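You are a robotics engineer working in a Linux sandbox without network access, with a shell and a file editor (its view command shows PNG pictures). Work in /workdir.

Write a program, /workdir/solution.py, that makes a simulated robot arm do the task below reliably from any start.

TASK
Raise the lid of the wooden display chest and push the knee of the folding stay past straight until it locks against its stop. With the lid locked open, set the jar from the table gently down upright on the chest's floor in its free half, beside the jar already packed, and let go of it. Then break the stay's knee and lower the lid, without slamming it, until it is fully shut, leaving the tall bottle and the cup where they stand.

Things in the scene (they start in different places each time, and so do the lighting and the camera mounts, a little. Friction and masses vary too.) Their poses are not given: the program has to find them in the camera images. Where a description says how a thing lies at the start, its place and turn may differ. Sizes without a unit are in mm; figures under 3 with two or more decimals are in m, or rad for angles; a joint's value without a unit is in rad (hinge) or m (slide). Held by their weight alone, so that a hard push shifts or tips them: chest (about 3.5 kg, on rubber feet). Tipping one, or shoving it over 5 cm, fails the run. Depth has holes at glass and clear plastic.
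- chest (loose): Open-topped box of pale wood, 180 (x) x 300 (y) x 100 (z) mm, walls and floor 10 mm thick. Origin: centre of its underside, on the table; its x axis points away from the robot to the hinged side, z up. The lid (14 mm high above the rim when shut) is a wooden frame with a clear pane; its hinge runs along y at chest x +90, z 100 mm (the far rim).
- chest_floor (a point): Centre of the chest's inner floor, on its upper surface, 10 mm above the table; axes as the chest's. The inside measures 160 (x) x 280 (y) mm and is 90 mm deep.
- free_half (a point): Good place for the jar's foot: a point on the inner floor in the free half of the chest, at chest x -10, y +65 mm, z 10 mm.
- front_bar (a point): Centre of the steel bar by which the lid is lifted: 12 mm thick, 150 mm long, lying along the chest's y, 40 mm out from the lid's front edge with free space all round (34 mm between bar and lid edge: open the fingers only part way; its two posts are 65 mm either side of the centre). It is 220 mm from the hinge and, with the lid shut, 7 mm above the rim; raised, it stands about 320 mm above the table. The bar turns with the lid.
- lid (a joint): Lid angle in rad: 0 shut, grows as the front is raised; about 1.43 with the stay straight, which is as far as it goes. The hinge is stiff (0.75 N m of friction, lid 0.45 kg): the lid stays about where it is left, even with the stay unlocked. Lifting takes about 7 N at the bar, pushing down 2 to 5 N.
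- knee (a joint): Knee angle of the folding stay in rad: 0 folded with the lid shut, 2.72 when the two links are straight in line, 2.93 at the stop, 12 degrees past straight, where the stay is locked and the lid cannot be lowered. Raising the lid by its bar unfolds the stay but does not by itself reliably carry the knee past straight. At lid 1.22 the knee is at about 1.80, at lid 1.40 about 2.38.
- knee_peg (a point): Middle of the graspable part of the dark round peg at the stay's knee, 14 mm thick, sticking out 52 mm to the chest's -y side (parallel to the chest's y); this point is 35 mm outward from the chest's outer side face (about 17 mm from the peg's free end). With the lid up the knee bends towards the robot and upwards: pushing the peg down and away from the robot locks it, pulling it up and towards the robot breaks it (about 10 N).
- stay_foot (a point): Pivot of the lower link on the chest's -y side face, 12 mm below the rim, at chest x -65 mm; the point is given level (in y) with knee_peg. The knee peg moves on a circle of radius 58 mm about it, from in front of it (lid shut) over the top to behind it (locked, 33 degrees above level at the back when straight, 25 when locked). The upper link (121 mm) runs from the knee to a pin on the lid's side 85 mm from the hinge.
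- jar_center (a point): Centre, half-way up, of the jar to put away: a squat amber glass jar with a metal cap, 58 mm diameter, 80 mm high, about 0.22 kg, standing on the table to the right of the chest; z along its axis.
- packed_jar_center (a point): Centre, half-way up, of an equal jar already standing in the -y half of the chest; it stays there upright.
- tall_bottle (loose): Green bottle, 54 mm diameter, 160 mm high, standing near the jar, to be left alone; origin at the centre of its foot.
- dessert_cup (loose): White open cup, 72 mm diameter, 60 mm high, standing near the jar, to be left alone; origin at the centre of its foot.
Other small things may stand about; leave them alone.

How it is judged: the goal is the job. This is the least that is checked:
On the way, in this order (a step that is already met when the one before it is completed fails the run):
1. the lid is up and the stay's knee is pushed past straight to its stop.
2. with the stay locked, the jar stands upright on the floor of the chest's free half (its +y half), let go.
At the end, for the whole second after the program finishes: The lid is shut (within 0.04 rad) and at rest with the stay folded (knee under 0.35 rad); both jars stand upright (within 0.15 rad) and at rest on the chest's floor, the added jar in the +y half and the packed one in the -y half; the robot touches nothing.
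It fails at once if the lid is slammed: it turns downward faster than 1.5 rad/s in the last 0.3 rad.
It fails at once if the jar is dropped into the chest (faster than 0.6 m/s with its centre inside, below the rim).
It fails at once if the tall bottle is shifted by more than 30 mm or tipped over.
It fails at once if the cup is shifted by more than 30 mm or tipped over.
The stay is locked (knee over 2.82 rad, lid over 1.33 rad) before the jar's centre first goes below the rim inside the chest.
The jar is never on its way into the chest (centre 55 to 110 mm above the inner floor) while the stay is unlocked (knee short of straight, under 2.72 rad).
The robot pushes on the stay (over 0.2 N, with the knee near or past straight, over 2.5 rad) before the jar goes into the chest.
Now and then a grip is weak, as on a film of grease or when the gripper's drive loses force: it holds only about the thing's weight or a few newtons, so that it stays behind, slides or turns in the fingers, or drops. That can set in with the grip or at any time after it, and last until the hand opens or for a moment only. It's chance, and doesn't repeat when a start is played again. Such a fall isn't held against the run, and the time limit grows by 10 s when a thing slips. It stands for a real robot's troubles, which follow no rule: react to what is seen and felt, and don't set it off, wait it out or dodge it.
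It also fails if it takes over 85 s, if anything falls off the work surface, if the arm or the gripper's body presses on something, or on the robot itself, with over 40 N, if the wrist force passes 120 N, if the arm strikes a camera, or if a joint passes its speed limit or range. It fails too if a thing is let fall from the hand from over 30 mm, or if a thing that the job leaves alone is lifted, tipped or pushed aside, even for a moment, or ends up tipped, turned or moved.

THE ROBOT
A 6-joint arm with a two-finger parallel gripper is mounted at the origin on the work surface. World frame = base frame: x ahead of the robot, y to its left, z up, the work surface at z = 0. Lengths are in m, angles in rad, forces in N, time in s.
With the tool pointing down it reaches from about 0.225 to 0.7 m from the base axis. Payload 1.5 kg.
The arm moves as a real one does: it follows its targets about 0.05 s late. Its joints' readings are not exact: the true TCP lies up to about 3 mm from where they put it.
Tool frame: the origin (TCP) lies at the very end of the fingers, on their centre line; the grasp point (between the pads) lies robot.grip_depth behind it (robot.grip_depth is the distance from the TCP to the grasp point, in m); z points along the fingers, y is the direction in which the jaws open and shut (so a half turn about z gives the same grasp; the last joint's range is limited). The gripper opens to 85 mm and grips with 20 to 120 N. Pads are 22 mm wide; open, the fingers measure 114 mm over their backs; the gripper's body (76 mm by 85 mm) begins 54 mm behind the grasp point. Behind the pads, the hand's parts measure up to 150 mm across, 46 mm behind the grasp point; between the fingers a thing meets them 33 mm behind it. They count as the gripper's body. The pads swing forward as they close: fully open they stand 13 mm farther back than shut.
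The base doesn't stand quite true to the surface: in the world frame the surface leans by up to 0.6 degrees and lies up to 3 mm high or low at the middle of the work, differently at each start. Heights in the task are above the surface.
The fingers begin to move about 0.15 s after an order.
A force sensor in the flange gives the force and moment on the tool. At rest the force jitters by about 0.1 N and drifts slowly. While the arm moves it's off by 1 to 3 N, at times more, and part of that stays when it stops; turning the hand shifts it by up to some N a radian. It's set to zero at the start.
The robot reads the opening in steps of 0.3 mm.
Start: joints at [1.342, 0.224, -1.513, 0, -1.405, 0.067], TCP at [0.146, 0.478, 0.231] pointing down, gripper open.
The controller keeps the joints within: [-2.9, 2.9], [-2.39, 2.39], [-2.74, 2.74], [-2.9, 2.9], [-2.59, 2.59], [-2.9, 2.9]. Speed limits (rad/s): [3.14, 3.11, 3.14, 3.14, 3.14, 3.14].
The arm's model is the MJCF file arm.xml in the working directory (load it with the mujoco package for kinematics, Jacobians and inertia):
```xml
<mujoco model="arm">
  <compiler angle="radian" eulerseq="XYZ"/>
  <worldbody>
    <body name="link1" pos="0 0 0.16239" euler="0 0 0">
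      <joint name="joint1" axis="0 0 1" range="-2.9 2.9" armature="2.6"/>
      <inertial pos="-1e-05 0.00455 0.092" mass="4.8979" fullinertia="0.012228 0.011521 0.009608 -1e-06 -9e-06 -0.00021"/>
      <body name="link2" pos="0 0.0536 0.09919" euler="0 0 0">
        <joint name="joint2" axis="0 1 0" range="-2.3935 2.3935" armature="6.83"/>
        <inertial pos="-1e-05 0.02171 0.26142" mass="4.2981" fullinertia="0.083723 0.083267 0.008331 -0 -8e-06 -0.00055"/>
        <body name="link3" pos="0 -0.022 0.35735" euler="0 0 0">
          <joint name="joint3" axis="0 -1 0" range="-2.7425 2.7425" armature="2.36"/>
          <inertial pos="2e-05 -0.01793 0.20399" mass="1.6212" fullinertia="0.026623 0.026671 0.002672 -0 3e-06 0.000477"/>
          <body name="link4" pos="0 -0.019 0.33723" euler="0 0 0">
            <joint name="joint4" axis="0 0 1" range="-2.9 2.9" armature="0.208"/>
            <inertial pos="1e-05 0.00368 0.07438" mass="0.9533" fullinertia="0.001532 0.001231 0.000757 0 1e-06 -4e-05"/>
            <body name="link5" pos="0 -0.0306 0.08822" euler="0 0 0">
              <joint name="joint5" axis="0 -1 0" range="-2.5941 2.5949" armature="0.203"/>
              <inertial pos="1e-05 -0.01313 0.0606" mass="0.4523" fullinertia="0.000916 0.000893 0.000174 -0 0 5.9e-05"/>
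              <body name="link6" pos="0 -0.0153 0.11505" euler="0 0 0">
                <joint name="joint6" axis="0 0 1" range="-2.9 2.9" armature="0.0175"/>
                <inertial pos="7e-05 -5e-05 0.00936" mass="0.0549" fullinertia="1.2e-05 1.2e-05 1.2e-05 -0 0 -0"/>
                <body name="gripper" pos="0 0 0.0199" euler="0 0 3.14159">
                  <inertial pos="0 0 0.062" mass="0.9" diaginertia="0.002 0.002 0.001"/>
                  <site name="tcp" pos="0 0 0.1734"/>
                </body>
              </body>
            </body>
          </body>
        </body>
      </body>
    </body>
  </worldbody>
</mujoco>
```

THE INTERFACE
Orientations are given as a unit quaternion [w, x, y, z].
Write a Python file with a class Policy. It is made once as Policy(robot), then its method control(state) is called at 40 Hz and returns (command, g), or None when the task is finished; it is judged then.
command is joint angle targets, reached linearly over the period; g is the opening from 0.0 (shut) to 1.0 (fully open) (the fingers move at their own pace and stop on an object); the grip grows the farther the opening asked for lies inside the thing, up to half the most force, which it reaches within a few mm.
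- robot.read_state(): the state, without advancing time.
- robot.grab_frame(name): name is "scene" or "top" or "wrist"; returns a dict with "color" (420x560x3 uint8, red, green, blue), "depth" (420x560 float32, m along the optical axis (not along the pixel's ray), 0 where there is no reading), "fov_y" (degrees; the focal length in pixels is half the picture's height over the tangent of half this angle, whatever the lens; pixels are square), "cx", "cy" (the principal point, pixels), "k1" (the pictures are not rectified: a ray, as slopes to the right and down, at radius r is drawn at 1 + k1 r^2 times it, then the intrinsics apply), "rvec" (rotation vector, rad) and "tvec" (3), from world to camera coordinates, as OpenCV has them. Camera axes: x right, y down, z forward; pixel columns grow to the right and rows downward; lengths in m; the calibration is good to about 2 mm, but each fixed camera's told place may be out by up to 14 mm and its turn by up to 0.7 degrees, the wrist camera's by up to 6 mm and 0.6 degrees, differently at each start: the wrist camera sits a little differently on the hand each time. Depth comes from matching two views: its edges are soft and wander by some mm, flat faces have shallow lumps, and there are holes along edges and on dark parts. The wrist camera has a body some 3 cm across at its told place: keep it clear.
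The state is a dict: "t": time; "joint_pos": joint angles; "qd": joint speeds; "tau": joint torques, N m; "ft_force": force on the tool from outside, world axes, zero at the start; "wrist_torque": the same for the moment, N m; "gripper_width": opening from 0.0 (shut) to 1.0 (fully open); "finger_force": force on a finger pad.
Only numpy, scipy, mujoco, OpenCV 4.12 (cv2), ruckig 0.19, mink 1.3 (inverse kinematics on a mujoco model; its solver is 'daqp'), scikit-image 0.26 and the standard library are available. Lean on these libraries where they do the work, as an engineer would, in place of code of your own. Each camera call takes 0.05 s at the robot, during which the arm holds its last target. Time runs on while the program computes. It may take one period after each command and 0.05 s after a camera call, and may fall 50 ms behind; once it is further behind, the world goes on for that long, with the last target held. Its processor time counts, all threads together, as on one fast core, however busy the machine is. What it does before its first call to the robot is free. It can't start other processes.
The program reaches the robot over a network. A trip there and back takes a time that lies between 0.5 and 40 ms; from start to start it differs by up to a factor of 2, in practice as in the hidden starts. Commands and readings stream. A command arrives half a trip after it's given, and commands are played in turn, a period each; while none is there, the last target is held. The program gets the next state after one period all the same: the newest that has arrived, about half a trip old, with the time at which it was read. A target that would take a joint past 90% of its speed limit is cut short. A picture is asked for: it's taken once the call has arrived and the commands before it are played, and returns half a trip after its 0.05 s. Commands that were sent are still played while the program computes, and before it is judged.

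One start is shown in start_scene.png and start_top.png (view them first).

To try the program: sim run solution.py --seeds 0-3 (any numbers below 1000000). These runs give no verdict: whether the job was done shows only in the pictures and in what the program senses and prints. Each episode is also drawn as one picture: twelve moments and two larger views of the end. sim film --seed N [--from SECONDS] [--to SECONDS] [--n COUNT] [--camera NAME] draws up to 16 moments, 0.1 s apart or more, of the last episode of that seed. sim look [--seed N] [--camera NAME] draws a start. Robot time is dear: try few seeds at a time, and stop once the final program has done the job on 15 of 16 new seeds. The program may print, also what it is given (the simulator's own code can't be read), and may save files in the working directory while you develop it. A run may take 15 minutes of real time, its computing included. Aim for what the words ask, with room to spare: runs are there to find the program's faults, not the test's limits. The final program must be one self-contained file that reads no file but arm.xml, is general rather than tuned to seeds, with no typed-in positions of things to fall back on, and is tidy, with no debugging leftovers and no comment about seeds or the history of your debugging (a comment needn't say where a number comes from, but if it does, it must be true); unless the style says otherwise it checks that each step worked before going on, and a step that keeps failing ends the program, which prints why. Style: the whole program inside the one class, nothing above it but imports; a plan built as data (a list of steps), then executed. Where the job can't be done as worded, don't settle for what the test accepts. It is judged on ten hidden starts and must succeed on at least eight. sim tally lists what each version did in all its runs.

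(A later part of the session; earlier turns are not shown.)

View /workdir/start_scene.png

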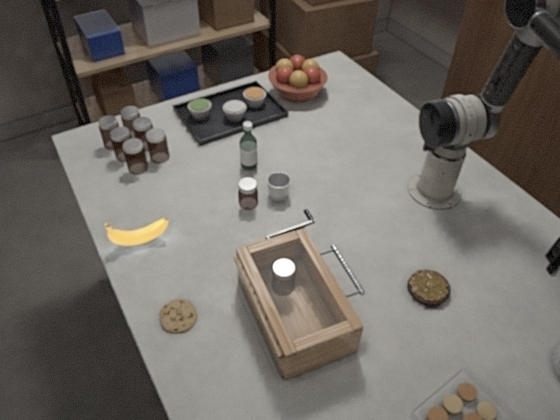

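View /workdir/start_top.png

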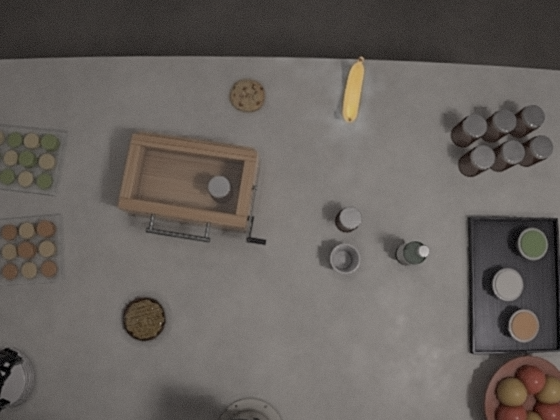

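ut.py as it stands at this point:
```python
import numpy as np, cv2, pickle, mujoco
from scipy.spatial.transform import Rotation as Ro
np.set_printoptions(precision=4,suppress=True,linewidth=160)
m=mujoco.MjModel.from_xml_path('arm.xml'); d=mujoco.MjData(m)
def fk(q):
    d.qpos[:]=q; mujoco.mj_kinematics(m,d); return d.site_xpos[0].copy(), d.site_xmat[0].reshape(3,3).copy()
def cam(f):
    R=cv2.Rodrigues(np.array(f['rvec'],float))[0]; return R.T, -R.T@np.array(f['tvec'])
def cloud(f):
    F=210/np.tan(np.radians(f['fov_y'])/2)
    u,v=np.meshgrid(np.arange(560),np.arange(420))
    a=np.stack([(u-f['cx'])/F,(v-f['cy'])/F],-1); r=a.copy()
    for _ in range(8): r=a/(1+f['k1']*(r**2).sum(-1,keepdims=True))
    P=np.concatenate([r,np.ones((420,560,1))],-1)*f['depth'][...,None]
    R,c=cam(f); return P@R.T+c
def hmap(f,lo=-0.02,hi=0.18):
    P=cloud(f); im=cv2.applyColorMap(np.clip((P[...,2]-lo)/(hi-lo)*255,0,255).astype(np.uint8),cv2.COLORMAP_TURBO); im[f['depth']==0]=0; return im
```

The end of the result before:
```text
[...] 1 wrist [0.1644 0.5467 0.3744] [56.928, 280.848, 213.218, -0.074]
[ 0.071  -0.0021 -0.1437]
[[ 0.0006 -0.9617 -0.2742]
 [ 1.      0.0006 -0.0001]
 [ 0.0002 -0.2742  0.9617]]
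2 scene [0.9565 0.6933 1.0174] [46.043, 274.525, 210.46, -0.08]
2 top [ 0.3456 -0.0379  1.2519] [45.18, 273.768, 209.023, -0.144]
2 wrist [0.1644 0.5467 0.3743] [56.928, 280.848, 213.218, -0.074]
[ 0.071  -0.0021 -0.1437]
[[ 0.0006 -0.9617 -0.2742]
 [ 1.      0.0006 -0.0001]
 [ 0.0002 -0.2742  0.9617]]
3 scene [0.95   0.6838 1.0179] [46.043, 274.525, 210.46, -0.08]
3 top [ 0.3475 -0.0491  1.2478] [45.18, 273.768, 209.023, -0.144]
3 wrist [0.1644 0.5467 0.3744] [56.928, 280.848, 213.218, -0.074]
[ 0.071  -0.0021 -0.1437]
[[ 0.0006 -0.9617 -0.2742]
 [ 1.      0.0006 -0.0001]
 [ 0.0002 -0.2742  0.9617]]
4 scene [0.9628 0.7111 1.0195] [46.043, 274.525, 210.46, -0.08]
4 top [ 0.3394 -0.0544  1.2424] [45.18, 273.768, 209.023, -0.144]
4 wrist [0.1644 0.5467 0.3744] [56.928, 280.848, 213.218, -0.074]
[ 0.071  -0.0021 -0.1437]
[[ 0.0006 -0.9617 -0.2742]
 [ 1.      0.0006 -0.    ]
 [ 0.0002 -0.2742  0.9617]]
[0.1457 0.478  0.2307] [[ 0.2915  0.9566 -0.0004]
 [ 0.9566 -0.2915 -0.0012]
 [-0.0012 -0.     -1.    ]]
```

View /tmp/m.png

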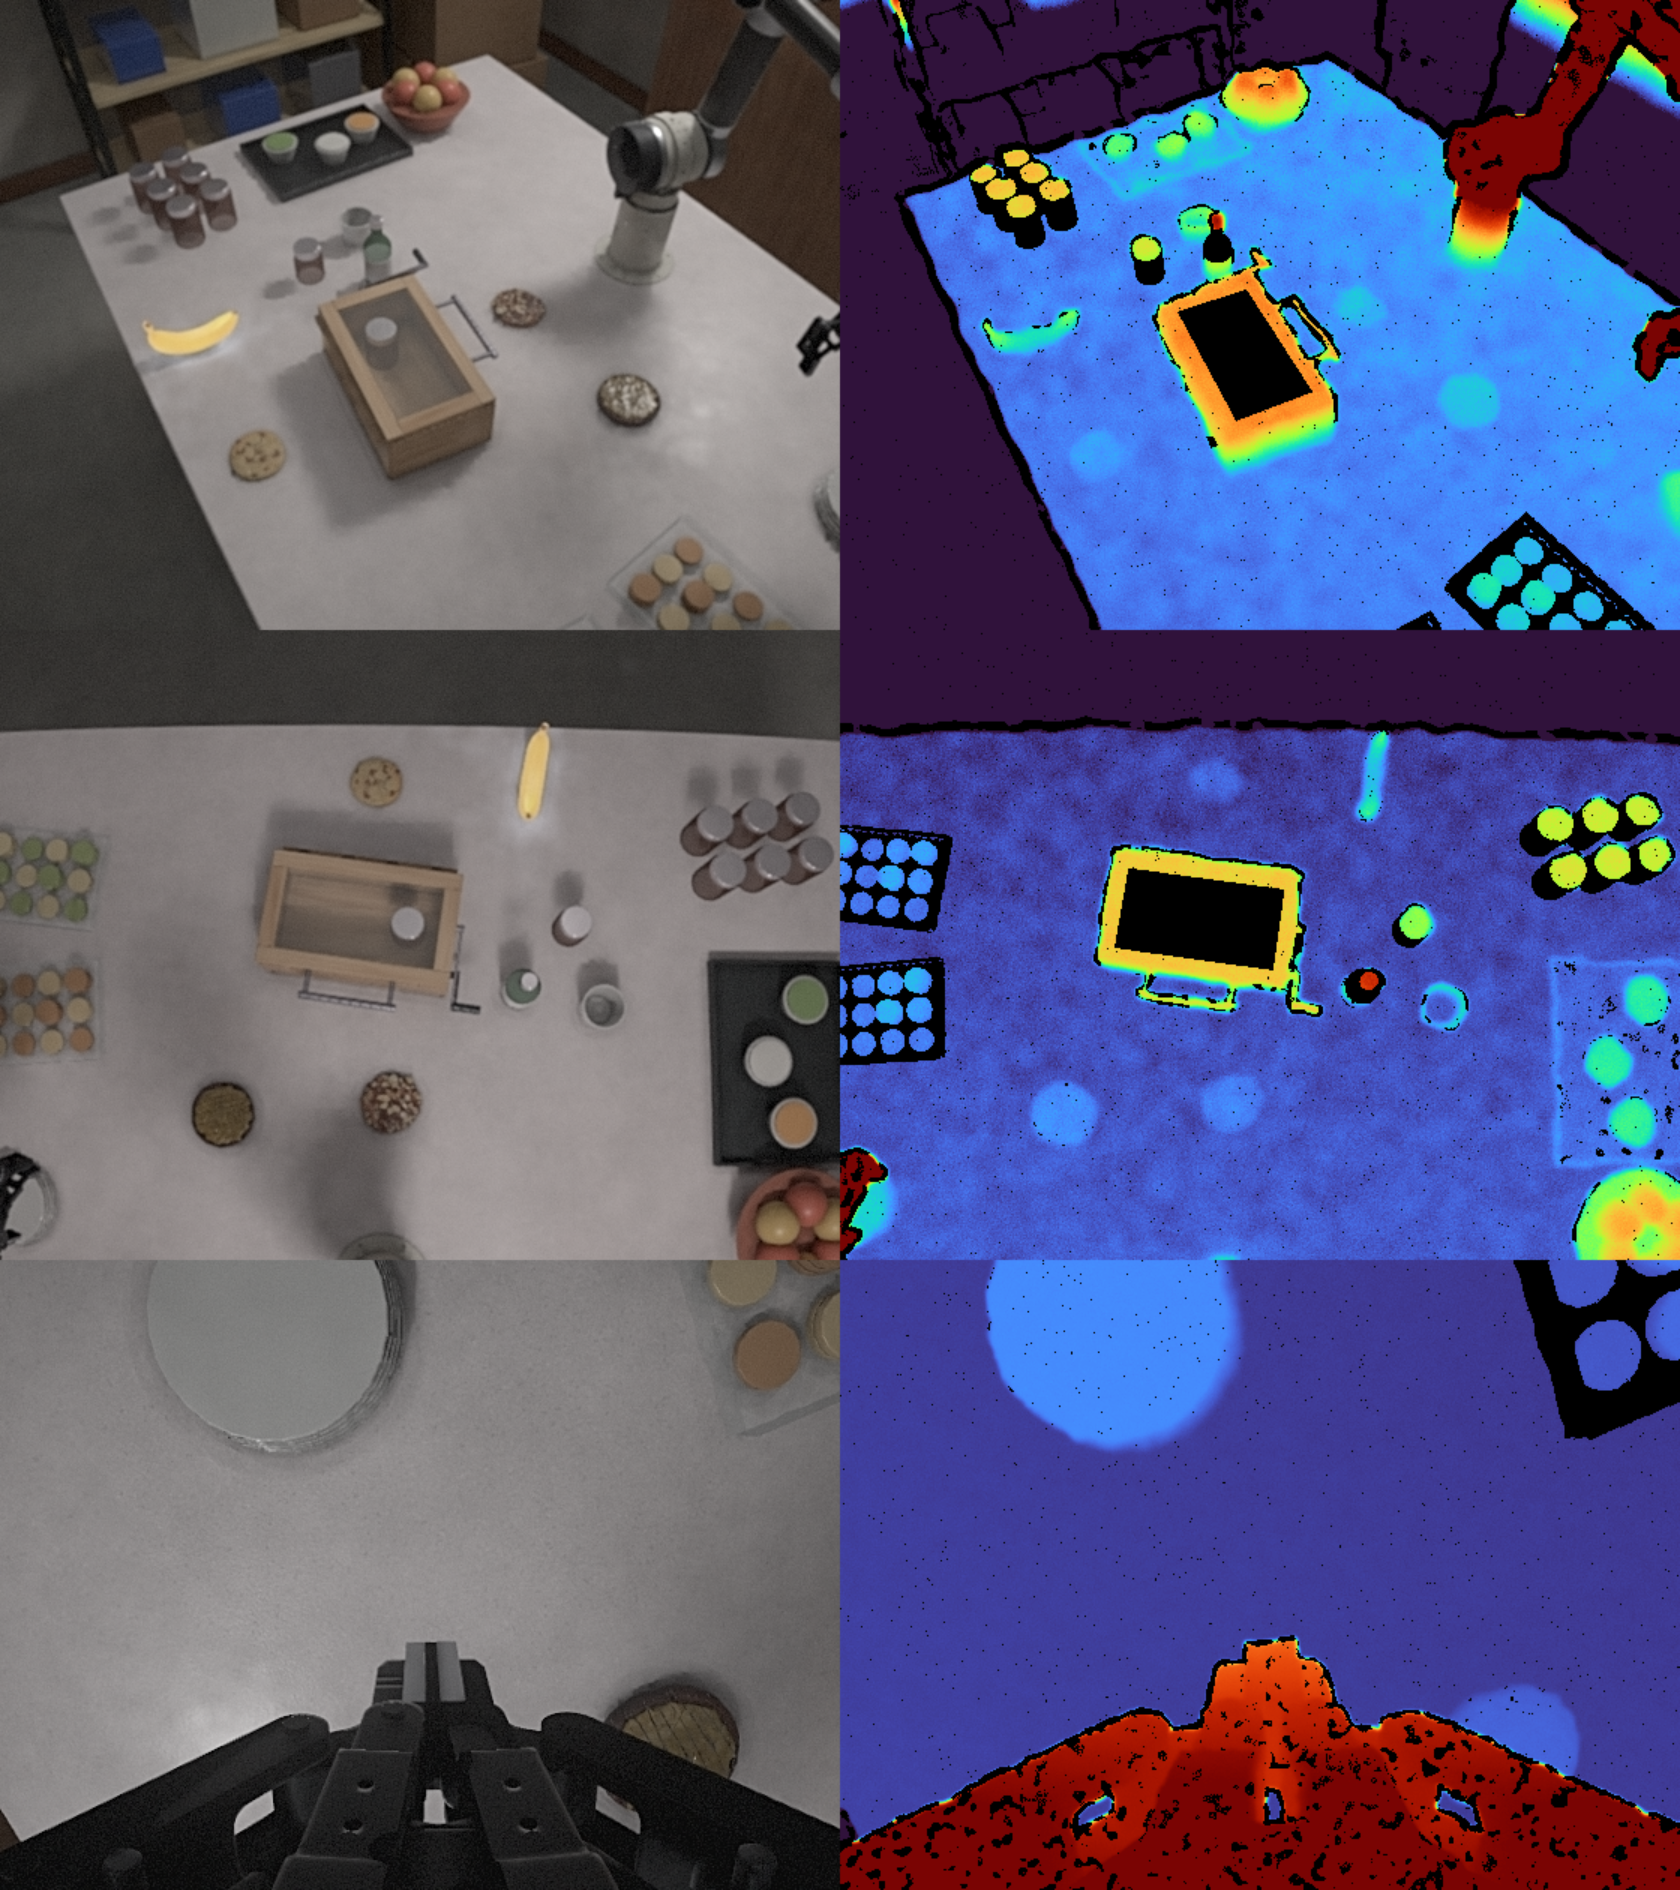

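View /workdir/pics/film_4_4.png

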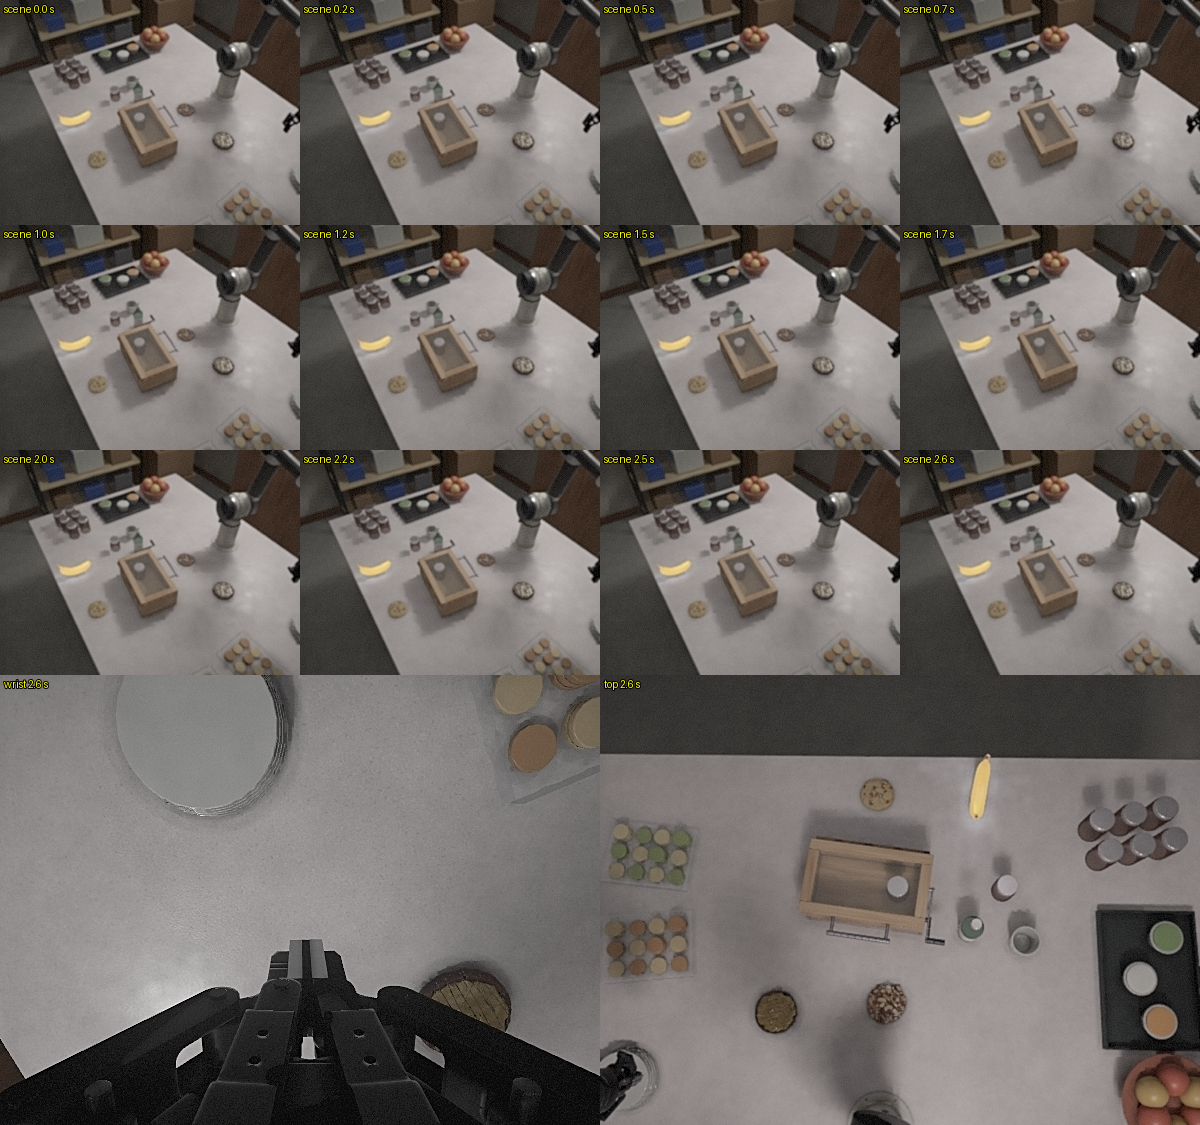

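```bash
cd /workdir; python -c "
from ut import *
rows=[]
for s in (1,2,3,4):
    D=pickle.load(open(f'data/s{s}.pkl','rb'))
    p,R=fk(D['state2']['joint_pos'])
    f=D['shut']; P=(cloud(f)-p)@R
    ok=(f['depth']>0)
    im=cv2.applyColorMap(np.clip((P[...,2]+0.04)/0.06*255,0,255).astype(np.uint8),cv2.COLORMAP_TURBO); im[~ok]=0
    # tool-frame orthographic plots
    Q=P[ok&(f['depth']<0.2)]
    pl=np.full((480,960,3),255,np.uint8)
    for k in range(-6,7):
        cv2.line(pl,(240+k*40,0),(240+k*40,480),(220,220,220) if k else (0,0,255));cv2.line(pl,(720+k*40,0),(720+k*40,480),(220,220,220) if k else (0,0,255));cv2.line(pl,(0,80+k*40),(960,80+k*40),(220,220,220) if k else (0,0,255))
    for q in Q:
        if abs(q[1])<0.05 and q[2]>-0.09:
            pl[int(80-q[2]*4000)%480,int(240+q[1]*4000)]=0
            if abs(q[1])<0.012 and abs(q[0])<0.05: pl[int(80-q[2]*4000)%480,int(720+q[0]*4000)]=0
    c=(np.clip(f['color'][...,::-1]*1.8,0,255)).astype(np.uint8)
    rows.append(np.hstack([cv2.resize(c[225:345,220:340],None,fx=4,fy=4,interpolation=0),cv2.resize(im[225:345,220:340],None,fx=4,fy=4,interpolation=0),pl]))
    f=D['wrist']; P=(cloud(f)-p)@R; Q=P[(f['depth']>0)&(f['depth']<0.2)&(P[...,2]>-0.035)]
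    for sg in (1,-1):
        q=Q[Q[:,1]*sg>0.02]; print(s,sg,np.percentile(q,[2,50,98],axis=0).ravel())
cv2.imwrite('/tmp/m.png',np.vstack(rows))
"
```

View /tmp/m.png

```text
1 1 [-0.0242  0.0384 -0.0347  0.0036  0.0394 -0.027   0.0105  0.073   0.0092]
1 -1 [-0.0337 -0.0836 -0.0346  0.0029 -0.0469 -0.027   0.0101 -0.0458  0.0095]
2 1 [-0.0368  0.0434 -0.0348  0.0015  0.045  -0.0257  0.0083  0.0966  0.0145]
2 -1 [-0.0271 -0.0758 -0.0347  0.001  -0.0426 -0.0264  0.0083 -0.0413  0.0112]
3 1 [-0.0264  0.0428 -0.0347  0.006   0.044  -0.0266  0.0131  0.073   0.0075]
3 -1 [-0.0245 -0.0714 -0.0347  0.006  -0.0428 -0.0276  0.0128 -0.0418  0.0143]
4 1 [-0.0284  0.0427 -0.0346  0.0063  0.0436 -0.0241  0.0142  0.0796  0.014 ]
4 -1 [-0.0285 -0.0832 -0.0346  0.0067 -0.0432 -0.0232  0.0136 -0.0418  0.0176]
```

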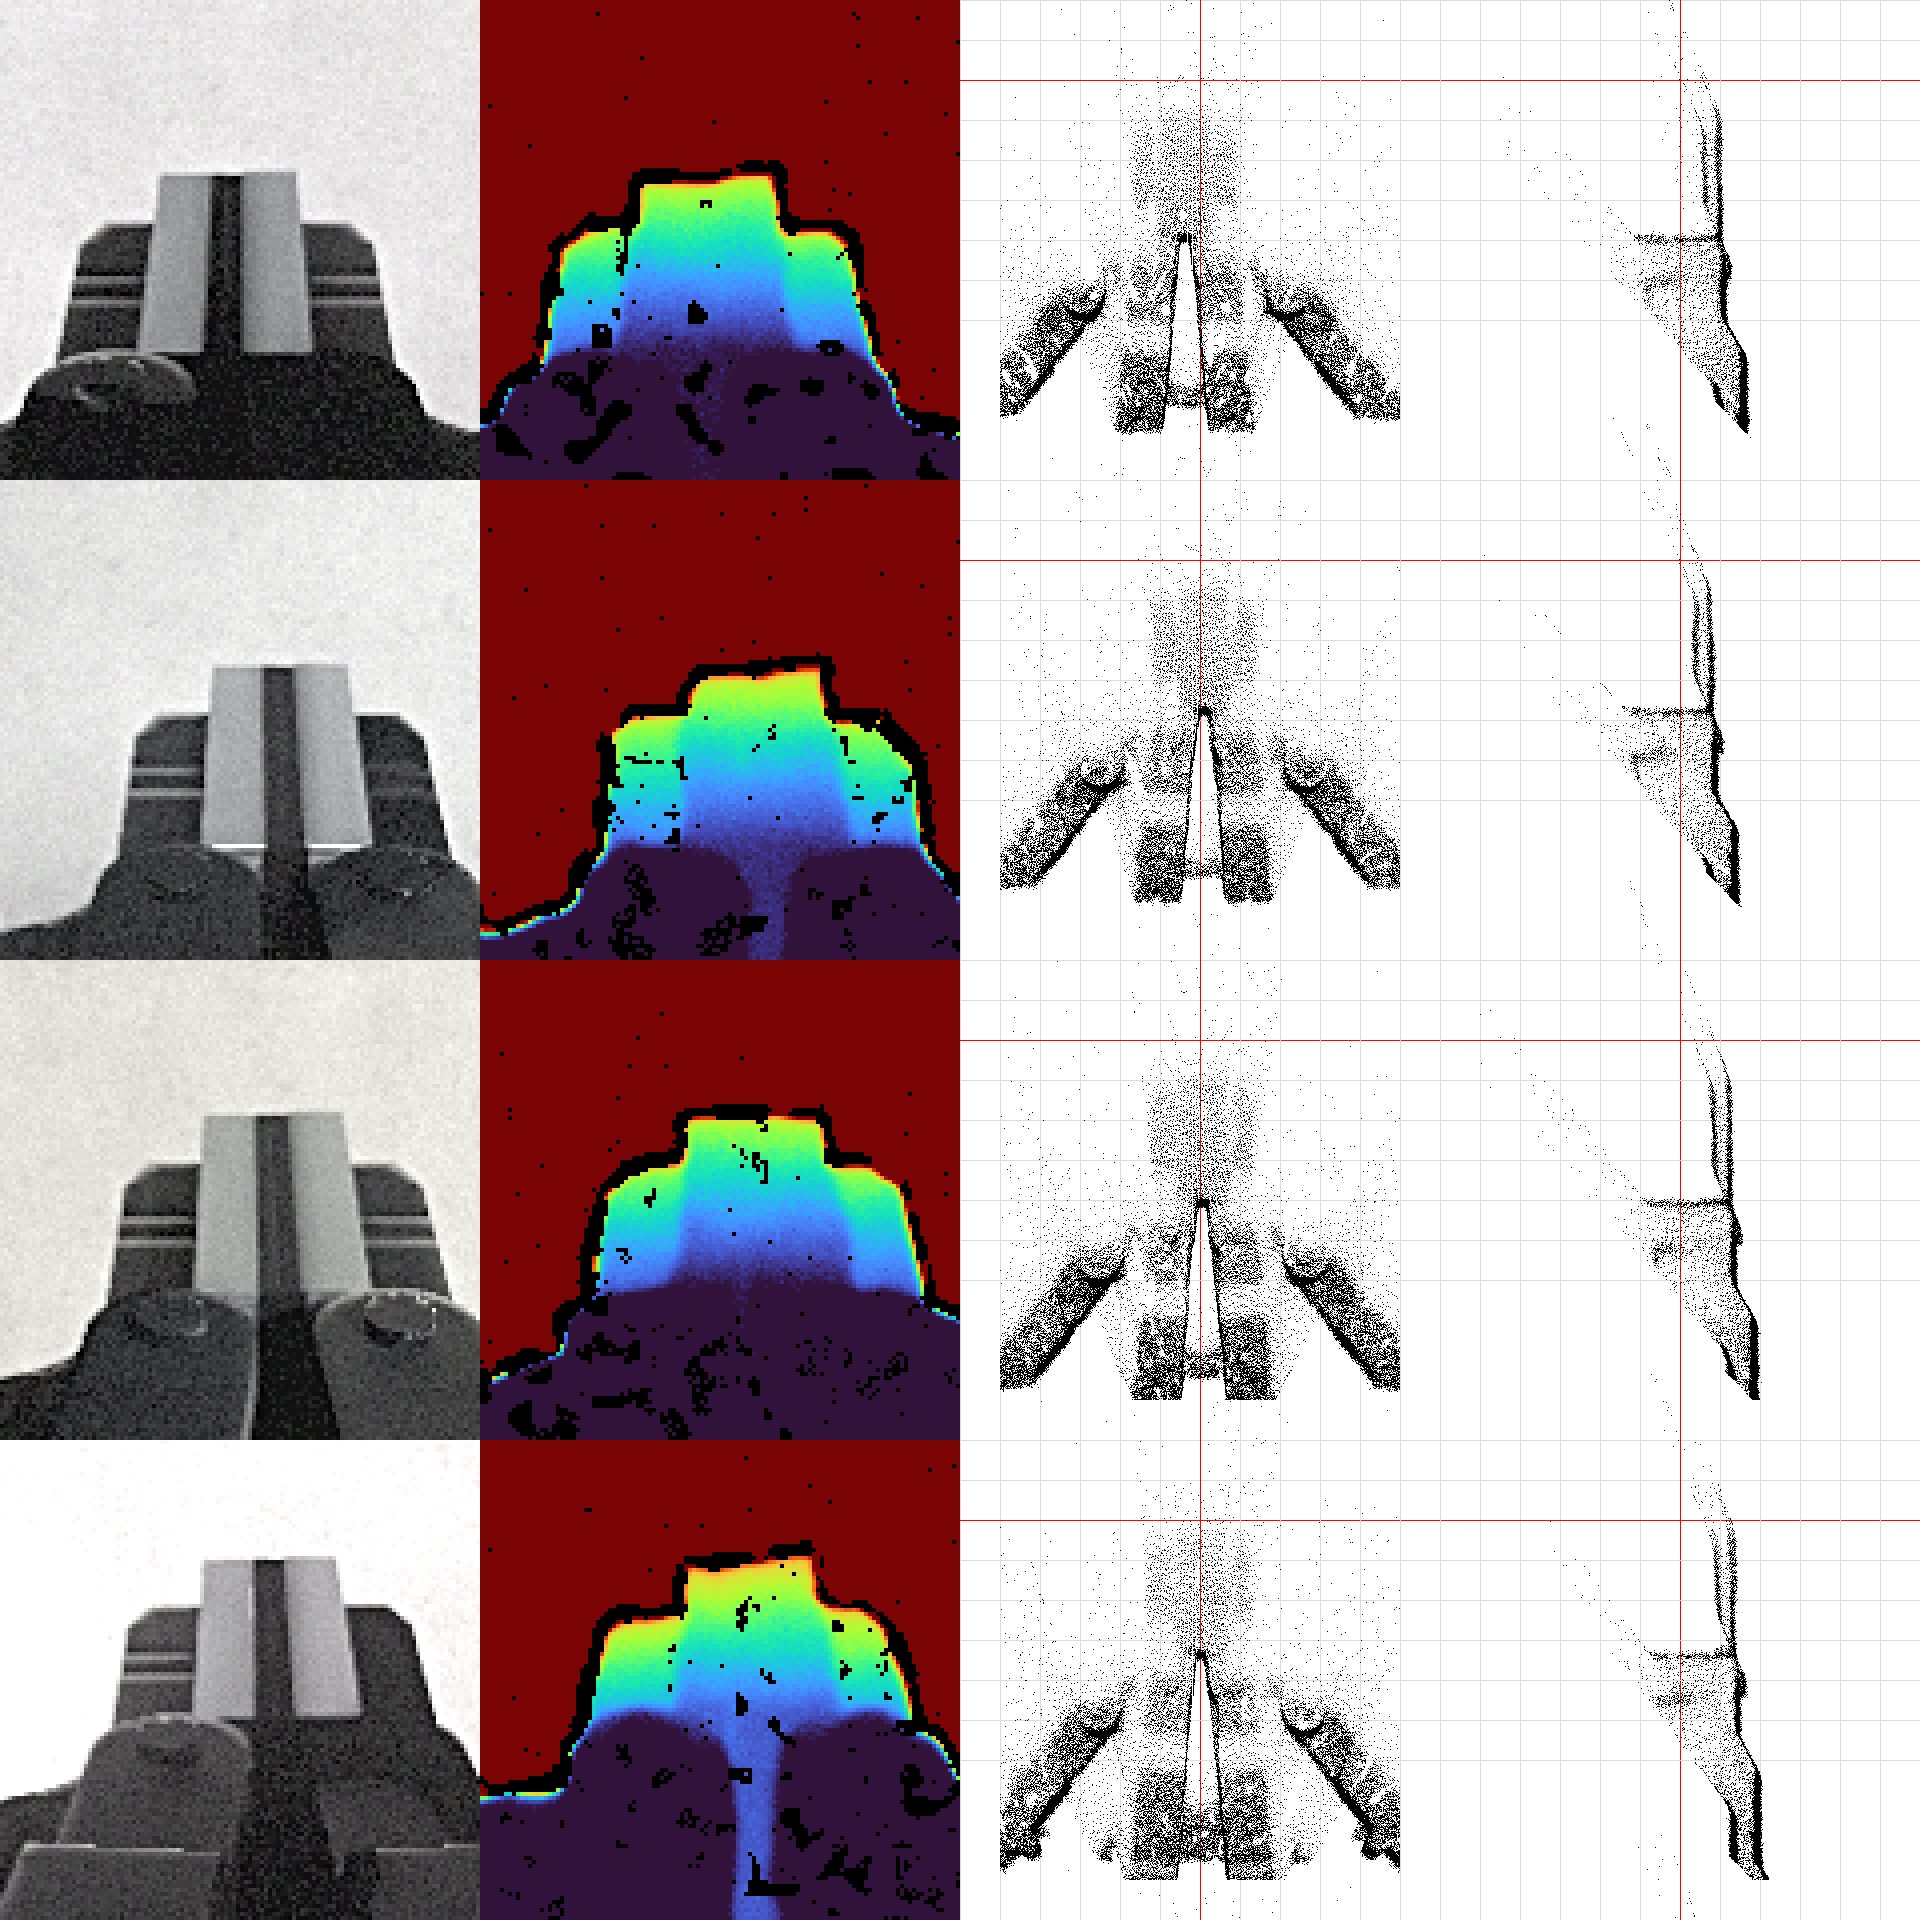

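```bash
cd /workdir; cat > solution.py <<'E'
import cv2
import mink
import mujoco
import numpy as np
import ruckig
from scipy import ndimage
from scipy.optimize import least_squares
from scipy.spatial.transform import Rotation


class Policy:
    """Opens the chest, locks its stay, packs the jar and shuts the chest again.

    A hand pose is [x, y, z, lean x, lean y, yaw] in the world frame: the TCP, the rotation
    vector that leans the fingers off the vertical, and the heading of the camera's side of the
    hand. Things are described in the chest's frame. Whatever takes time is a generator that
    yields once per control period.
    """

    class Fault(Exception):
        """A step did not work; the message says why."""

    PERIOD = 0.025
    TRIES = 4
    JAW_SPAN = 0.085
    PAD_HALF_WIDTH = 0.011
    WRIST_TURN = 2.6            # largest heading of the hand relative to the arm's
    REACH = (0.225, 0.7)

    LID_SIZE = (0.18, 0.30)
    LID_TOP = 0.114
    FLOOR = 0.01
    FREE_HALF = np.array([-0.01, 0.065])
    JAR_RADIUS = 0.029
    JAR_HEIGHT = 0.08
    JAR_GRIP = 0.042            # how far the fingers reach down from the jar's top
    BOTTLE_RADIUS = 0.027

    # The bar and the peg are cranks: rods along the chest's y that circle a pivot (x, z).
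    # At angle a the rod lies in the direction zero + sense * a, counted from x towards z.
    # The bar's angle is the lid's; the peg's is that of the stay's lower link above level.
    CRANKS = {
        "bar": dict(pivot=(0.09, 0.1), radius=0.22, zero=np.pi - 0.032, sense=-1, y=0.0,
                    seen=(-0.05, 0.05), thickness=0.012, opening=0.03, depth=0.022),
        "peg": dict(pivot=(-0.065, 0.088), radius=0.058, zero=0.0, sense=1, y=-0.187,
                    seen=(-0.197, -0.175), thickness=0.014, opening=0.036, depth=0.02),
    }
    CRANK_LEAN = 0.17
    HOVER = 0.09
    LID_RAISED = 1.33
    PEG_RAISED = np.radians(60)
    PEG_LOCKED = np.radians(25)

    def __init__(self, robot):
        self.robot = robot
        model = mujoco.MjModel.from_xml_path("arm.xml")
        self.target = mink.Configuration(model)
        self.measured = mink.Configuration(model)
        self.task = mink.FrameTask("tcp", "site", position_cost=1.0, orientation_cost=0.3)
        self.limits = [mink.ConfigurationLimit(model, min_distance_from_limits=0.03)]
        self.rays = {}
        self.camera_error = np.zeros(3)
        self.angle = {"bar": 0.0, "peg": self.PEG_RAISED}
        self.opening = self.JAW_SPAN
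        self.engaged = None
        self.state = self.pose = self.tare = self.chest = self.top_to_chest = None
        self.jar = self.clutter = None

        # Each step: what it is for, what to do, and how to tell that it worked.
        self.plan = [
            ("survey the table", self.survey, None),
            ("measure the chest", self.measure_chest, None),
            ("raise the lid", self.raise_lid, lambda: self.check_crank("bar", 1.2, 1.5)),
            ("lock the stay", self.lock_stay, lambda: self.check_crank("peg", 0.3, 0.5)),
            ("pack the jar", self.pack_jar, self.check_jar),
            ("break the stay", self.break_stay, lambda: self.check_crank("peg", 0.85, 1.6)),
            ("shut the lid", self.shut_lid, lambda: self.check_crank("bar", -0.05, 0.02)),
        ]
        self.run = self.execute()

    def control(self, state):
        self.state = state
        if self.pose is None:
            self.target.update(state["joint_pos"])
            position, turn = self.hand()
            self.pose = np.r_[position, 0.0, 0.0, np.arctan2(turn[1, 0], turn[0, 0])]
            self.zero_force()
        try:
            next(self.run)
        except StopIteration:
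            return None
        return self.solve(self.pose), self.opening / self.JAW_SPAN

    def execute(self):
        for name, action, check in self.plan:
            for _ in range(self.TRIES):
                try:
                    yield from action()
                    if check:
                        yield from check()
                    break
                except self.Fault as fault:
                    reason = fault
                    print(f"{self.state['t']:.1f} s: could not {name}: {reason}")
                    yield from self.let_go()
            else:
                print(f"Giving up: {self.TRIES} tries to {name} failed, the last as {reason}")
                return
        print(f"{self.state['t']:.1f} s: the jar is packed and the lid is shut")

    # ---------------------------------------------------------------- steps

    def survey(self):
        """Find the chest and the jar roughly from above, and calibrate the wrist camera."""
        yield
        self.calibrate_wrist()
        points = self.cloud("top")
        level = self.levelling(points)
        self.chest = self.find_chest(self.moved(level, points), 0.003, 0.008)
        self.top_to_chest = np.linalg.inv(self.chest) @ level
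        self.find_jar(self.moved(self.top_to_chest, points))

    def measure_chest(self):
        yield from self.move(self.at([-0.02, 0.0, 0.31], yaw=0.0))
        yield from self.settle()
        points = self.wrist_points()
        near = np.all(np.abs(points - [0, 0, self.LID_TOP]) < [0.14, 0.2, 0.025], axis=1)
        self.chest = self.chest @ self.find_chest(points[near], 0.0015, 0.004)

    def raise_lid(self):
        yield from self.take_crank("bar")
        yield from self.turn_crank("bar", self.LID_RAISED, speed=0.11, limit=18)
        yield from self.let_go()

    def lock_stay(self):
        yield from self.take_crank("peg")
        yield from self.turn_crank("peg", self.PEG_LOCKED + 0.1, speed=0.035, limit=25)
        yield from self.turn_crank("peg", self.PEG_LOCKED - 0.15, speed=0.01, limit=20)
        yield from self.let_go()

    def break_stay(self):
        yield from self.take_crank("peg")
        yield from self.turn_crank("peg", self.PEG_RAISED, speed=0.03, limit=22)
        yield from self.let_go()

    def shut_lid(self):
        yield from self.take_crank("bar")
        if self.angle["bar"] > 0.1:
            yield from self.turn_crank("bar", 0.06, speed=0.11, limit=18)
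        yield from self.turn_crank("bar", -0.08, speed=0.015, limit=13)
        self.angle["bar"] = max(self.angle["bar"], 0.0)
        yield from self.let_go()

    def pack_jar(self):
        yield from self.pick_jar()
        yield from self.place_jar()
        yield from self.let_go()

    def check_crank(self, name, low, high):
        yield from self.settle()
        self.find_crank(name)
        if not low < self.angle[name] < high:
            raise self.Fault(f"the {name} stands at {self.angle[name]:.2f} rad")

    def check_jar(self):
        yield from self.settle()
        cap = self.find_cap(np.r_[self.FREE_HALF, self.FLOOR + self.JAR_HEIGHT])

    # ---------------------------------------------------------------- the bar and the peg

    def crank_point(self, name, angle):
        crank = self.CRANKS[name]
        a = crank["zero"] + crank["sense"] * angle
        x, z = crank["pivot"] + crank["radius"] * np.array([np.cos(a), np.sin(a)])
        return np.array([x, crank["y"], z])

    def crank_pose(self, point, ahead):
        """The pose for a rod at this point, with the TCP so far past the rod."""
        along = np.array([np.sin(self.CRANK_LEAN), 0.0, -np.cos(self.CRANK_LEAN)])
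        return self.at(point + ahead * along, yaw=np.pi / 2, lean=self.CRANK_LEAN)

    def take_crank(self, name):
        crank = self.CRANKS[name]
        self.opening = crank["opening"]
        expected = self.crank_point(name, self.angle[name])
        yield from self.travel(self.crank_pose(expected, crank["depth"] - self.HOVER))
        yield from self.settle()
        rod = self.find_crank(name)
        self.zero_force()
        self.engaged = (crank["opening"], self.HOVER)
        yield from self.move(self.crank_pose(rod, -0.025), self.crank_pose(rod, crank["depth"]),
                             speed=0.12, watch=self.expect_free)
        yield from self.grip(crank["thickness"])

    def turn_crank(self, name, goal, speed, limit):
        """Carry the held rod round to the goal, or until it resists with the limit force.

        The hand gives way to forces across the rod's path.
        """
        crank = self.CRANKS[name]
        start = self.angle[name]
        direction = np.sign(goal - start)
        profile = self.profile([abs(goal - start) * crank["radius"]], [speed], [0.25])
        for distance, in profile:
            angle = start + direction * distance / crank["radius"]
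            here = self.crank_point(name, angle)
            tangent = self.chest[:3, :3] @ (self.crank_point(name, angle + 1e-3 * direction) - here)
            tangent /= np.linalg.norm(tangent)
            force = self.force()
            self.expect_held(crank["thickness"])
            if -force @ tangent > limit:
                return
            self.pose[:3] += self.chest[:3, :3] @ (here - self.crank_point(name, self.angle[name]))
            self.give_way(force - (force @ tangent) * tangent)
            self.angle[name] = angle
            yield

    # ---------------------------------------------------------------- the jar

    def pick_jar(self):
        yaw = self.roomiest_yaw(self.jar)
        self.opening = 0.08
        yield from self.travel(self.at([*self.jar[:2], 0.2], yaw))
        yield from self.settle()
        self.jar = self.find_cap(self.jar)
        self.zero_force()
        self.engaged = (self.opening, 0.16)
        yield from self.move(self.at(self.jar + [0, 0, 0.09], yaw),
                             self.at(self.jar - [0, 0, self.JAR_GRIP], yaw),
                             speed=0.2, watch=self.expect_free)
        yield from self.grip(2 * self.JAR_RADIUS)

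    def place_jar(self):
        hang = self.JAR_HEIGHT - self.JAR_GRIP
        height = 0.185 + hang
        lifted = self.pose.copy()
        lifted[2] = self.chest[2, 3] + height
        yaw = np.radians(135)
        x, y = self.FREE_HALF
        yield from self.move(lifted, self.at([-0.06, -0.24, height], yaw),
                             self.at([-0.04, y, 0.13 + hang], yaw),
                             self.at([x, y, 0.11 + hang], yaw),
                             self.at([x, y, self.FLOOR + 0.02 + hang], yaw),
                             speed=0.25, watch=lambda: self.expect_held(2 * self.JAR_RADIUS))
        yield from self.settle()
        self.zero_force()
        for _ in range(80):
            if self.force()[2] > 3:
                return
            self.pose[2] -= 0.02 * self.PERIOD
            yield
        raise self.Fault("the jar did not meet the floor")

    def roomiest_yaw(self, cap):
        """The hand's heading that leaves the most room when it comes down round the jar."""
        # Parts of the hand: middle (x) and half sizes (x, y) in the tool frame, height over the TCP.
        parts = [(0.0, 0.014, 0.057, 0.0), (0.0, 0.02, 0.075, 0.045), (0.0, 0.038, 0.043, 0.07),
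                 (0.071, 0.02, 0.02, 0.12)]
        offset = self.clutter - cap
        offset = offset[np.hypot(offset[:, 0], offset[:, 1]) < 0.16]
        world = self.at(cap, 0.0)
        ahead = np.arctan2(world[1], world[0]) - world[5]

        def merit(yaw):
            local = Rotation.from_euler("z", -yaw).apply(offset)
            room = 0.03
            for middle, half_x, half_y, height in parts:
                high = local[local[:, 2] > height - self.JAR_GRIP - 0.012]
                gap = np.maximum(np.abs(high[:, :2] - [middle, 0]) - [half_x, half_y], 0)
                room = np.linalg.norm(gap, axis=1).min(initial=room)
            return room - 0.002 * abs(yaw - np.pi / 2)

        return max(ahead + np.linspace(-1, 1, 41) * self.WRIST_TURN, key=merit)

    # ---------------------------------------------------------------- the hand

    def hand(self):
        self.measured.update(self.state["joint_pos"])
        tcp = self.measured.get_transform_frame_to_world("tcp", "site")
        return tcp.translation(), tcp.rotation().as_matrix()

    def width(self):
        return self.state["gripper_width"] * self.JAW_SPAN

    def zero_force(self):
        self.tare = np.array(self.state["ft_force"])

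    def force(self):
        return self.state["ft_force"] - self.tare

    def expect_free(self):
        if np.linalg.norm(self.force()) > 12:
            raise self.Fault("the hand met something on its way")

    def expect_held(self, thickness):
        if abs(self.width() - thickness) > 0.007:
            raise self.Fault(f"the fingers are {1000 * self.width():.0f} mm apart, "
                             f"not {1000 * thickness:.0f} mm")

    def give_way(self, force):
        """Shift the hand along a force, as far as it exceeds the sensor's errors."""
        size = np.linalg.norm(force)
        if size > 2.5:
            self.pose[:3] += force / size * min(size - 2.5, 20) * 0.001 * self.PERIOD

    def grip(self, thickness):
        """Close the fingers gently, letting the thing centre the hand between them."""
        yield from self.wait(0.1)
        self.zero_force()
        while self.opening > max(thickness - 0.012, 0.0):
            self.opening = max(self.opening - 0.07 * self.PERIOD, 0.0)
            self.give_way(self.force())
            yield
        self.opening = 0.0
        for _ in range(12):
            self.give_way(self.force())
            yield
        self.expect_held(thickness)

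    def let_go(self):
        """Open the fingers and back away along them, if they are round something."""
        if self.engaged is None:
            return
        (self.opening, distance), self.engaged = self.engaged, None
        yield from self.wait(0.4)
        away = self.pose.copy()
        away[:3] -= distance * self.orientation(away)[:, 2]
        yield from self.move(away)

    # ---------------------------------------------------------------- motion

    def at(self, point, yaw, lean=0.0):
        """The pose for a point, a heading and a lean towards +x, all in the chest's frame."""
        heading = np.arctan2(self.chest[1, 0], self.chest[0, 0])
        return np.r_[self.moved(self.chest, np.asarray(point)), -lean * self.chest[:2, 1],
                     heading + yaw]

    @staticmethod
    def orientation(pose):
        turn = Rotation.from_rotvec([*pose[3:5], 0]) * Rotation.from_euler("ZX", [pose[5], np.pi])
        return turn.as_matrix()

    def solve(self, pose):
        turn = mink.SO3.from_matrix(self.orientation(pose))
        self.task.set_target(mink.SE3.from_rotation_and_translation(turn, pose[:3]))
        for _ in range(3):
            step = mink.solve_ik(self.target, [self.task], 1.0, "daqp", 1e-5, limits=self.limits)
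            self.target.integrate_inplace(step, 1.0)
        return self.target.q

    def profile(self, change, speed, acceleration):
        """Samples, a period apart, of a smooth straight motion from rest to rest."""
        count = len(change)
        request = ruckig.InputParameter(count)
        request.synchronization = ruckig.Synchronization.Phase
        request.current_position = [0.0] * count
        request.target_position = list(change)
        request.max_velocity = list(speed)
        request.max_acceleration = list(acceleration)
        request.max_jerk = [8 * a for a in acceleration]
        trajectory = ruckig.Trajectory(count)
        ruckig.Ruckig(count).calculate(request, trajectory)
        times = np.arange(1, trajectory.duration // self.PERIOD + 2) * self.PERIOD
        return np.array([trajectory.at_time(min(t, trajectory.duration))[0] for t in times])

    def move(self, *poses, speed=0.35, watch=None):
        """Move in straight lines through the poses, rounding the corners between them."""
        steps = np.zeros((0, 6))
        for change in np.diff([self.pose, *poses], axis=0):
            leg = self.profile(change, [speed] * 3 + [1.0, 1.0, 1.6], [1.2] * 3 + [4.0, 4.0, 6.0])
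            leg = np.diff(leg, axis=0, prepend=0)
            overlap = min(12, len(steps) // 2, len(leg) // 2)
            steps[len(steps) - overlap:] += leg[:overlap]
            steps = np.vstack([steps, leg[overlap:]])
        for step in steps:
            if watch:
                watch()
            self.pose += step
            yield

    def travel(self, goal):
        """Go to a pose at the height of the higher end: first up, or last down."""
        if np.allclose(goal, self.pose, atol=0.02):
            return
        corner = (goal if goal[2] < self.pose[2] else self.pose).copy()
        corner[2] = max(goal[2], self.pose[2])
        yield from self.move(corner, goal)

    def wait(self, seconds):
        for _ in range(round(seconds / self.PERIOD)):
            yield

    def settle(self):
        yield from self.wait(0.2)

    # ---------------------------------------------------------------- vision

    @staticmethod
    def moved(transform, points):
        return points @ transform[:3, :3].T + transform[:3, 3]

    def cloud(self, camera):
        """A camera's depth readings as world points, without those on soft edges."""
        frame = self.robot.grab_frame(camera)
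        depth = frame["depth"]
        if camera not in self.rays:
            rows, columns = depth.shape
            focal = rows / 2 / np.tan(np.radians(frame["fov_y"]) / 2)
            lens = np.array([[focal, 0, frame["cx"]], [0, focal, frame["cy"]], [0, 0, 1]])
            slopes = cv2.initInverseRectificationMap(lens, np.array([frame["k1"], 0, 0, 0]), np.eye(3),
                                                     np.eye(3), (columns, rows), cv2.CV_32FC1)
            self.rays[camera] = np.dstack([*slopes, np.ones_like(depth)])
        window = np.ones((3, 3), np.uint8)
        spread = cv2.dilate(depth, window) - cv2.erode(np.where(depth > 0, depth, 9), window)
        good = (depth > 0) & (spread < 0.025 * depth)
        turn = cv2.Rodrigues(np.asarray(frame["rvec"], float))[0]
        return (self.rays[camera][good] * depth[good, None] - frame["tvec"]) @ turn

    def calibrate_wrist(self):
        """Measure how far the wrist camera is off sideways from where it sees the open pads."""
        position, turn = self.hand()
        points = (self.cloud("wrist") - position) @ turn
        points = points[np.all(np.abs(points - [0, 0, -0.032]) < [0.02, 0.06, 0.01], axis=1)]
        errors = []
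        for side in (1, -1):
            pad = points[side * points[:, 1] > 0.03]
            if len(pad) < 200:
                raise self.Fault("the wrist camera does not see the fingers")
            inner = np.median(pad[np.abs(pad[:, 0]) < 0.004, 1])
            flank = pad[np.abs(side * (pad[:, 1] - inner) - 0.004) < 0.002]
            errors.append([np.median(flank[:, 0]) - self.PAD_HALF_WIDTH, inner, 0.0])
        self.camera_error = np.mean(errors, axis=0)

    def wrist_points(self):
        """What the wrist camera sees beyond the fingers, in the chest's frame."""
        position, turn = self.hand()
        points = self.cloud("wrist") - turn @ self.camera_error
        points = points[(points - position) @ turn[:, 2] > 0.012]
        return self.moved(np.linalg.inv(self.chest), points)

    @staticmethod
    def levelling(points):
        """The transform that puts the table, as a camera sees it, at z = 0."""
        sample = points[::20]
        rows = np.c_[sample[:, :2], np.ones(len(sample))]
        plane = np.zeros(3)
        for band in (0.04, 0.015, 0.006):
            table = np.abs(sample[:, 2] - rows @ plane) < band
            plane = np.linalg.lstsq(rows[table], sample[table, 2], rcond=None)[0]
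        level = np.eye(4)
        level[:3, :3] = Rotation.from_rotvec([-plane[1], plane[0], 0]).as_matrix()
        level[2, 3] = -plane[2]
        return level

    @staticmethod
    def patches(points, cell, thinnest):
        """The points' footprints seen from above, filled and rid of thin parts, as xy arrays."""
        if len(points) == 0:
            return []
        corner = points[:, :2].min(axis=0) - 10 * cell
        index = np.round((points[:, :2] - corner) / cell).astype(int)
        grid = np.zeros(index.max(axis=0) + 10, np.uint8)
        grid[tuple(index.T)] = 1
        grid = ndimage.binary_fill_holes(cv2.morphologyEx(grid, cv2.MORPH_CLOSE, np.ones((3, 3))))
        disc = cv2.getStructuringElement(cv2.MORPH_ELLIPSE, (int(thinnest / cell) | 1,) * 2)
        labels, _ = ndimage.label(cv2.morphologyEx(grid.astype(np.uint8), cv2.MORPH_OPEN, disc))
        return [corner + cell * np.transpose(cells)
                for cells in ndimage.value_indices(labels, ignore_value=0).values()]

    def find_chest(self, points, cell, band):
        """The chest's frame, from the outline of its shut lid."""
        high = points[np.abs(points[:, 2] - self.LID_TOP) < 0.02]
        for patch in self.patches(high, 0.003, 0.03):
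            centre = patch.mean(axis=0)
            if len(patch) * 0.003 ** 2 > 0.7 * np.prod(self.LID_SIZE):
                near = high[np.linalg.norm(high[:, :2] - centre, axis=1) < 0.2]
                top = np.median(near[:, 2])
                outline = max(self.patches(near[np.abs(near[:, 2] - top) < band], cell, 0.03), key=len)
                variance, axes = np.linalg.eigh(np.cov(outline.T))
                self.dbg = np.sqrt(12 * variance)
                if np.allclose(np.sqrt(12 * variance), self.LID_SIZE, atol=0.02):
                    chest = np.eye(4)
                    chest[:3, :3] = Rotation.from_euler("z", np.arctan(axes[1, 0] / axes[0, 0])).as_matrix()
                    chest[:3, 3] = *outline.mean(axis=0), top - self.LID_TOP
                    return chest
        raise self.Fault("no shut chest is in sight")

    def find_crank(self, name):
        """Find the rod with the wrist camera; note its angle and return its middle."""
        crank = self.CRANKS[name]
        points = self.wrist_points()
        points = points[(points[:, 1] > crank["seen"][0]) & (points[:, 1] < crank["seen"][1])]
        arm = points[:, [0, 2]] - crank["pivot"]
        arm = arm[(np.abs(np.linalg.norm(arm, axis=1) - crank["radius"]) < 0.016) & (arm[:, 1] > -0.005)]
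        if len(arm) < 60:
            raise self.Fault(f"the {name} is not in sight")
        radius = crank["thickness"] / 2
        fit = least_squares(lambda centre: np.linalg.norm(arm - centre, axis=1) - radius,
                            np.median(arm, axis=0) - [0, radius], loss="cauchy", f_scale=0.001).x
        self.angle[name] = crank["sense"] * (np.arctan2(fit[0], -fit[1]) % (2 * np.pi) - np.pi / 2 - crank["zero"])
        x, z = fit + crank["pivot"]
        return np.array([x, crank["y"], z])

    def caps(self, points, height, band, cell):
        """Centres of the level discs as wide as the jar's cap at about this height."""
        layer = points[np.abs(points[:, 2] - height) < band]
        found = []
        for patch in self.patches(layer, cell, 0.02):
            centre = patch.mean(axis=0)
            radii = 2 * np.sqrt(np.linalg.eigvalsh(np.cov(patch.T)))
            if np.all(np.abs(radii - self.JAR_RADIUS) < 0.008):
                inside = np.linalg.norm(layer[:, :2] - centre, axis=1) < 0.7 * self.JAR_RADIUS
                if inside.sum() > 20:
                    found.append(np.r_[centre, np.median(layer[inside, 2])])
        return found

    def find_jar(self, points):
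        """Note where the jar's cap is, and what stands around it, from the top camera's points."""
        caps = [cap for cap in self.caps(points, self.JAR_HEIGHT, 0.012, 0.003)
                if self.REACH[0] < np.hypot(*self.at(cap, 0.0)[:2]) < self.REACH[1] + 0.05]
        if not caps:
            raise self.Fault("no upright jar is in sight")
        self.jar = min(caps, key=lambda cap: abs(cap[2] - self.JAR_HEIGHT))
        others = points[(points[:, 2] > 0.02) & (points[:, 1] < -0.21)
                        & (np.linalg.norm(points[:, :2] - self.jar[:2], axis=1) > 0.04)]
        # Glass gives no depth, so the bottle is filled in below its cap.
        around = np.linspace(0, 2 * np.pi, 24)
        ring = self.BOTTLE_RADIUS * np.c_[np.cos(around), np.sin(around)]
        bottles = [np.c_[patch.mean(axis=0) + ring, np.full(len(ring), 0.16)]
                   for patch in self.patches(others[np.abs(others[:, 2] - 0.16) < 0.015], 0.003, 0.006)]
        peg = self.crank_point("peg", self.PEG_LOCKED)
        side = [np.linspace([-0.09, -0.165, 0.1], [0.0, -0.165, 0.13], 10),
                np.linspace([0.0, -0.17, 0.13], [0.09, -0.17, 0.195], 10),
                np.linspace([0.06, -0.15, 0.29], [0.11, -0.15, 0.29], 6),
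                np.linspace(peg + [0, 0.02, 0.007], peg + [0, -0.015, 0.007], 5)]
        self.clutter = np.vstack([others, *bottles, *side])

    def find_cap(self, expected):
        """The middle of the jar's top, looked for with the wrist camera near where it should be."""
        points = self.wrist_points()
        points = points[np.linalg.norm(points[:, :2] - expected[:2], axis=1) < 0.06]
        caps = self.caps(points, expected[2], 0.012, 0.001)
        if not caps:
            raise self.Fault("the jar is not standing where it should")
        return caps[0]
E
cat > off.py <<'E'
from ut import *
import importlib, solution, time
class Rb:
    grip_depth=0.0187
    def grab_frame(s,n): return s.D[n]
if __name__=='__main__':
  for sd in (1,2,3,4):
    r=Rb(); r.D=pickle.load(open(f'data/s{sd}.pkl','rb'))
    p=solution.Policy(r); t=time.process_time(); p.control(r.D['state']); p.control(r.D['state']); 
    print(sd,time.process_time()-t,p.camera_error,p.chest[:3,3],np.degrees(np.arctan2(p.chest[1,0],p.chest[0,0])),p.dbg,p.jar,len(p.clutter),np.degrees(p.roomiest_yaw(p.jar)))
    f=r.D['top']; P=cloud(f); 
    F=210/np.tan(np.radians(f['fov_y'])/2); R,c=cam(f)
    print(np.abs(((P-c)@R)-p.rays['top']*f['depth'][...,None]).max())
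    t=time.process_time()
    for i in range(40): p.control(r.D['state'])
    print((time.process_time()-t)/40)
E
python off.py
```

```text
1 1.064563503 [-0.0011 -0.0038  0.    ] [ 0.4949  0.2924 -0.002 ] 7.73994129371477 [0.1801 0.295 ] [-0.0718 -0.5222  0.0817] 10938 108.38016665882564
1.8440010729037226e-05
0.0015056795250000033
2 0.978049602 [-0.0032  0.001   0.    ] [ 0.6176  0.061  -0.0023] -7.935400098784993 [0.1798 0.2907] [-0.0558 -0.4658  0.0804] 10601 -30.314820281013283
2.235479403545071e-05
0.0015359265249999866
3 0.8904900360000001 [0.0016 0.0006 0.    ] [ 0.6095  0.0131 -0.0024] 1.1416854803315002 [0.1827 0.2928] [-0.1368 -0.2867  0.0826] 10575 88.03291269923767
2.052947378872183e-05
0.0011554422499999938
4 0.9366835709999997 [0.0023 0.0006 0.    ] [ 0.5669  0.042  -0.0031] -8.656331794970422 [0.1778 0.2885] [ 0.049  -0.3365  0.0814] 10024 -41.516562619216906
2.1887391783881327e-05
0.0009692187249999984
```

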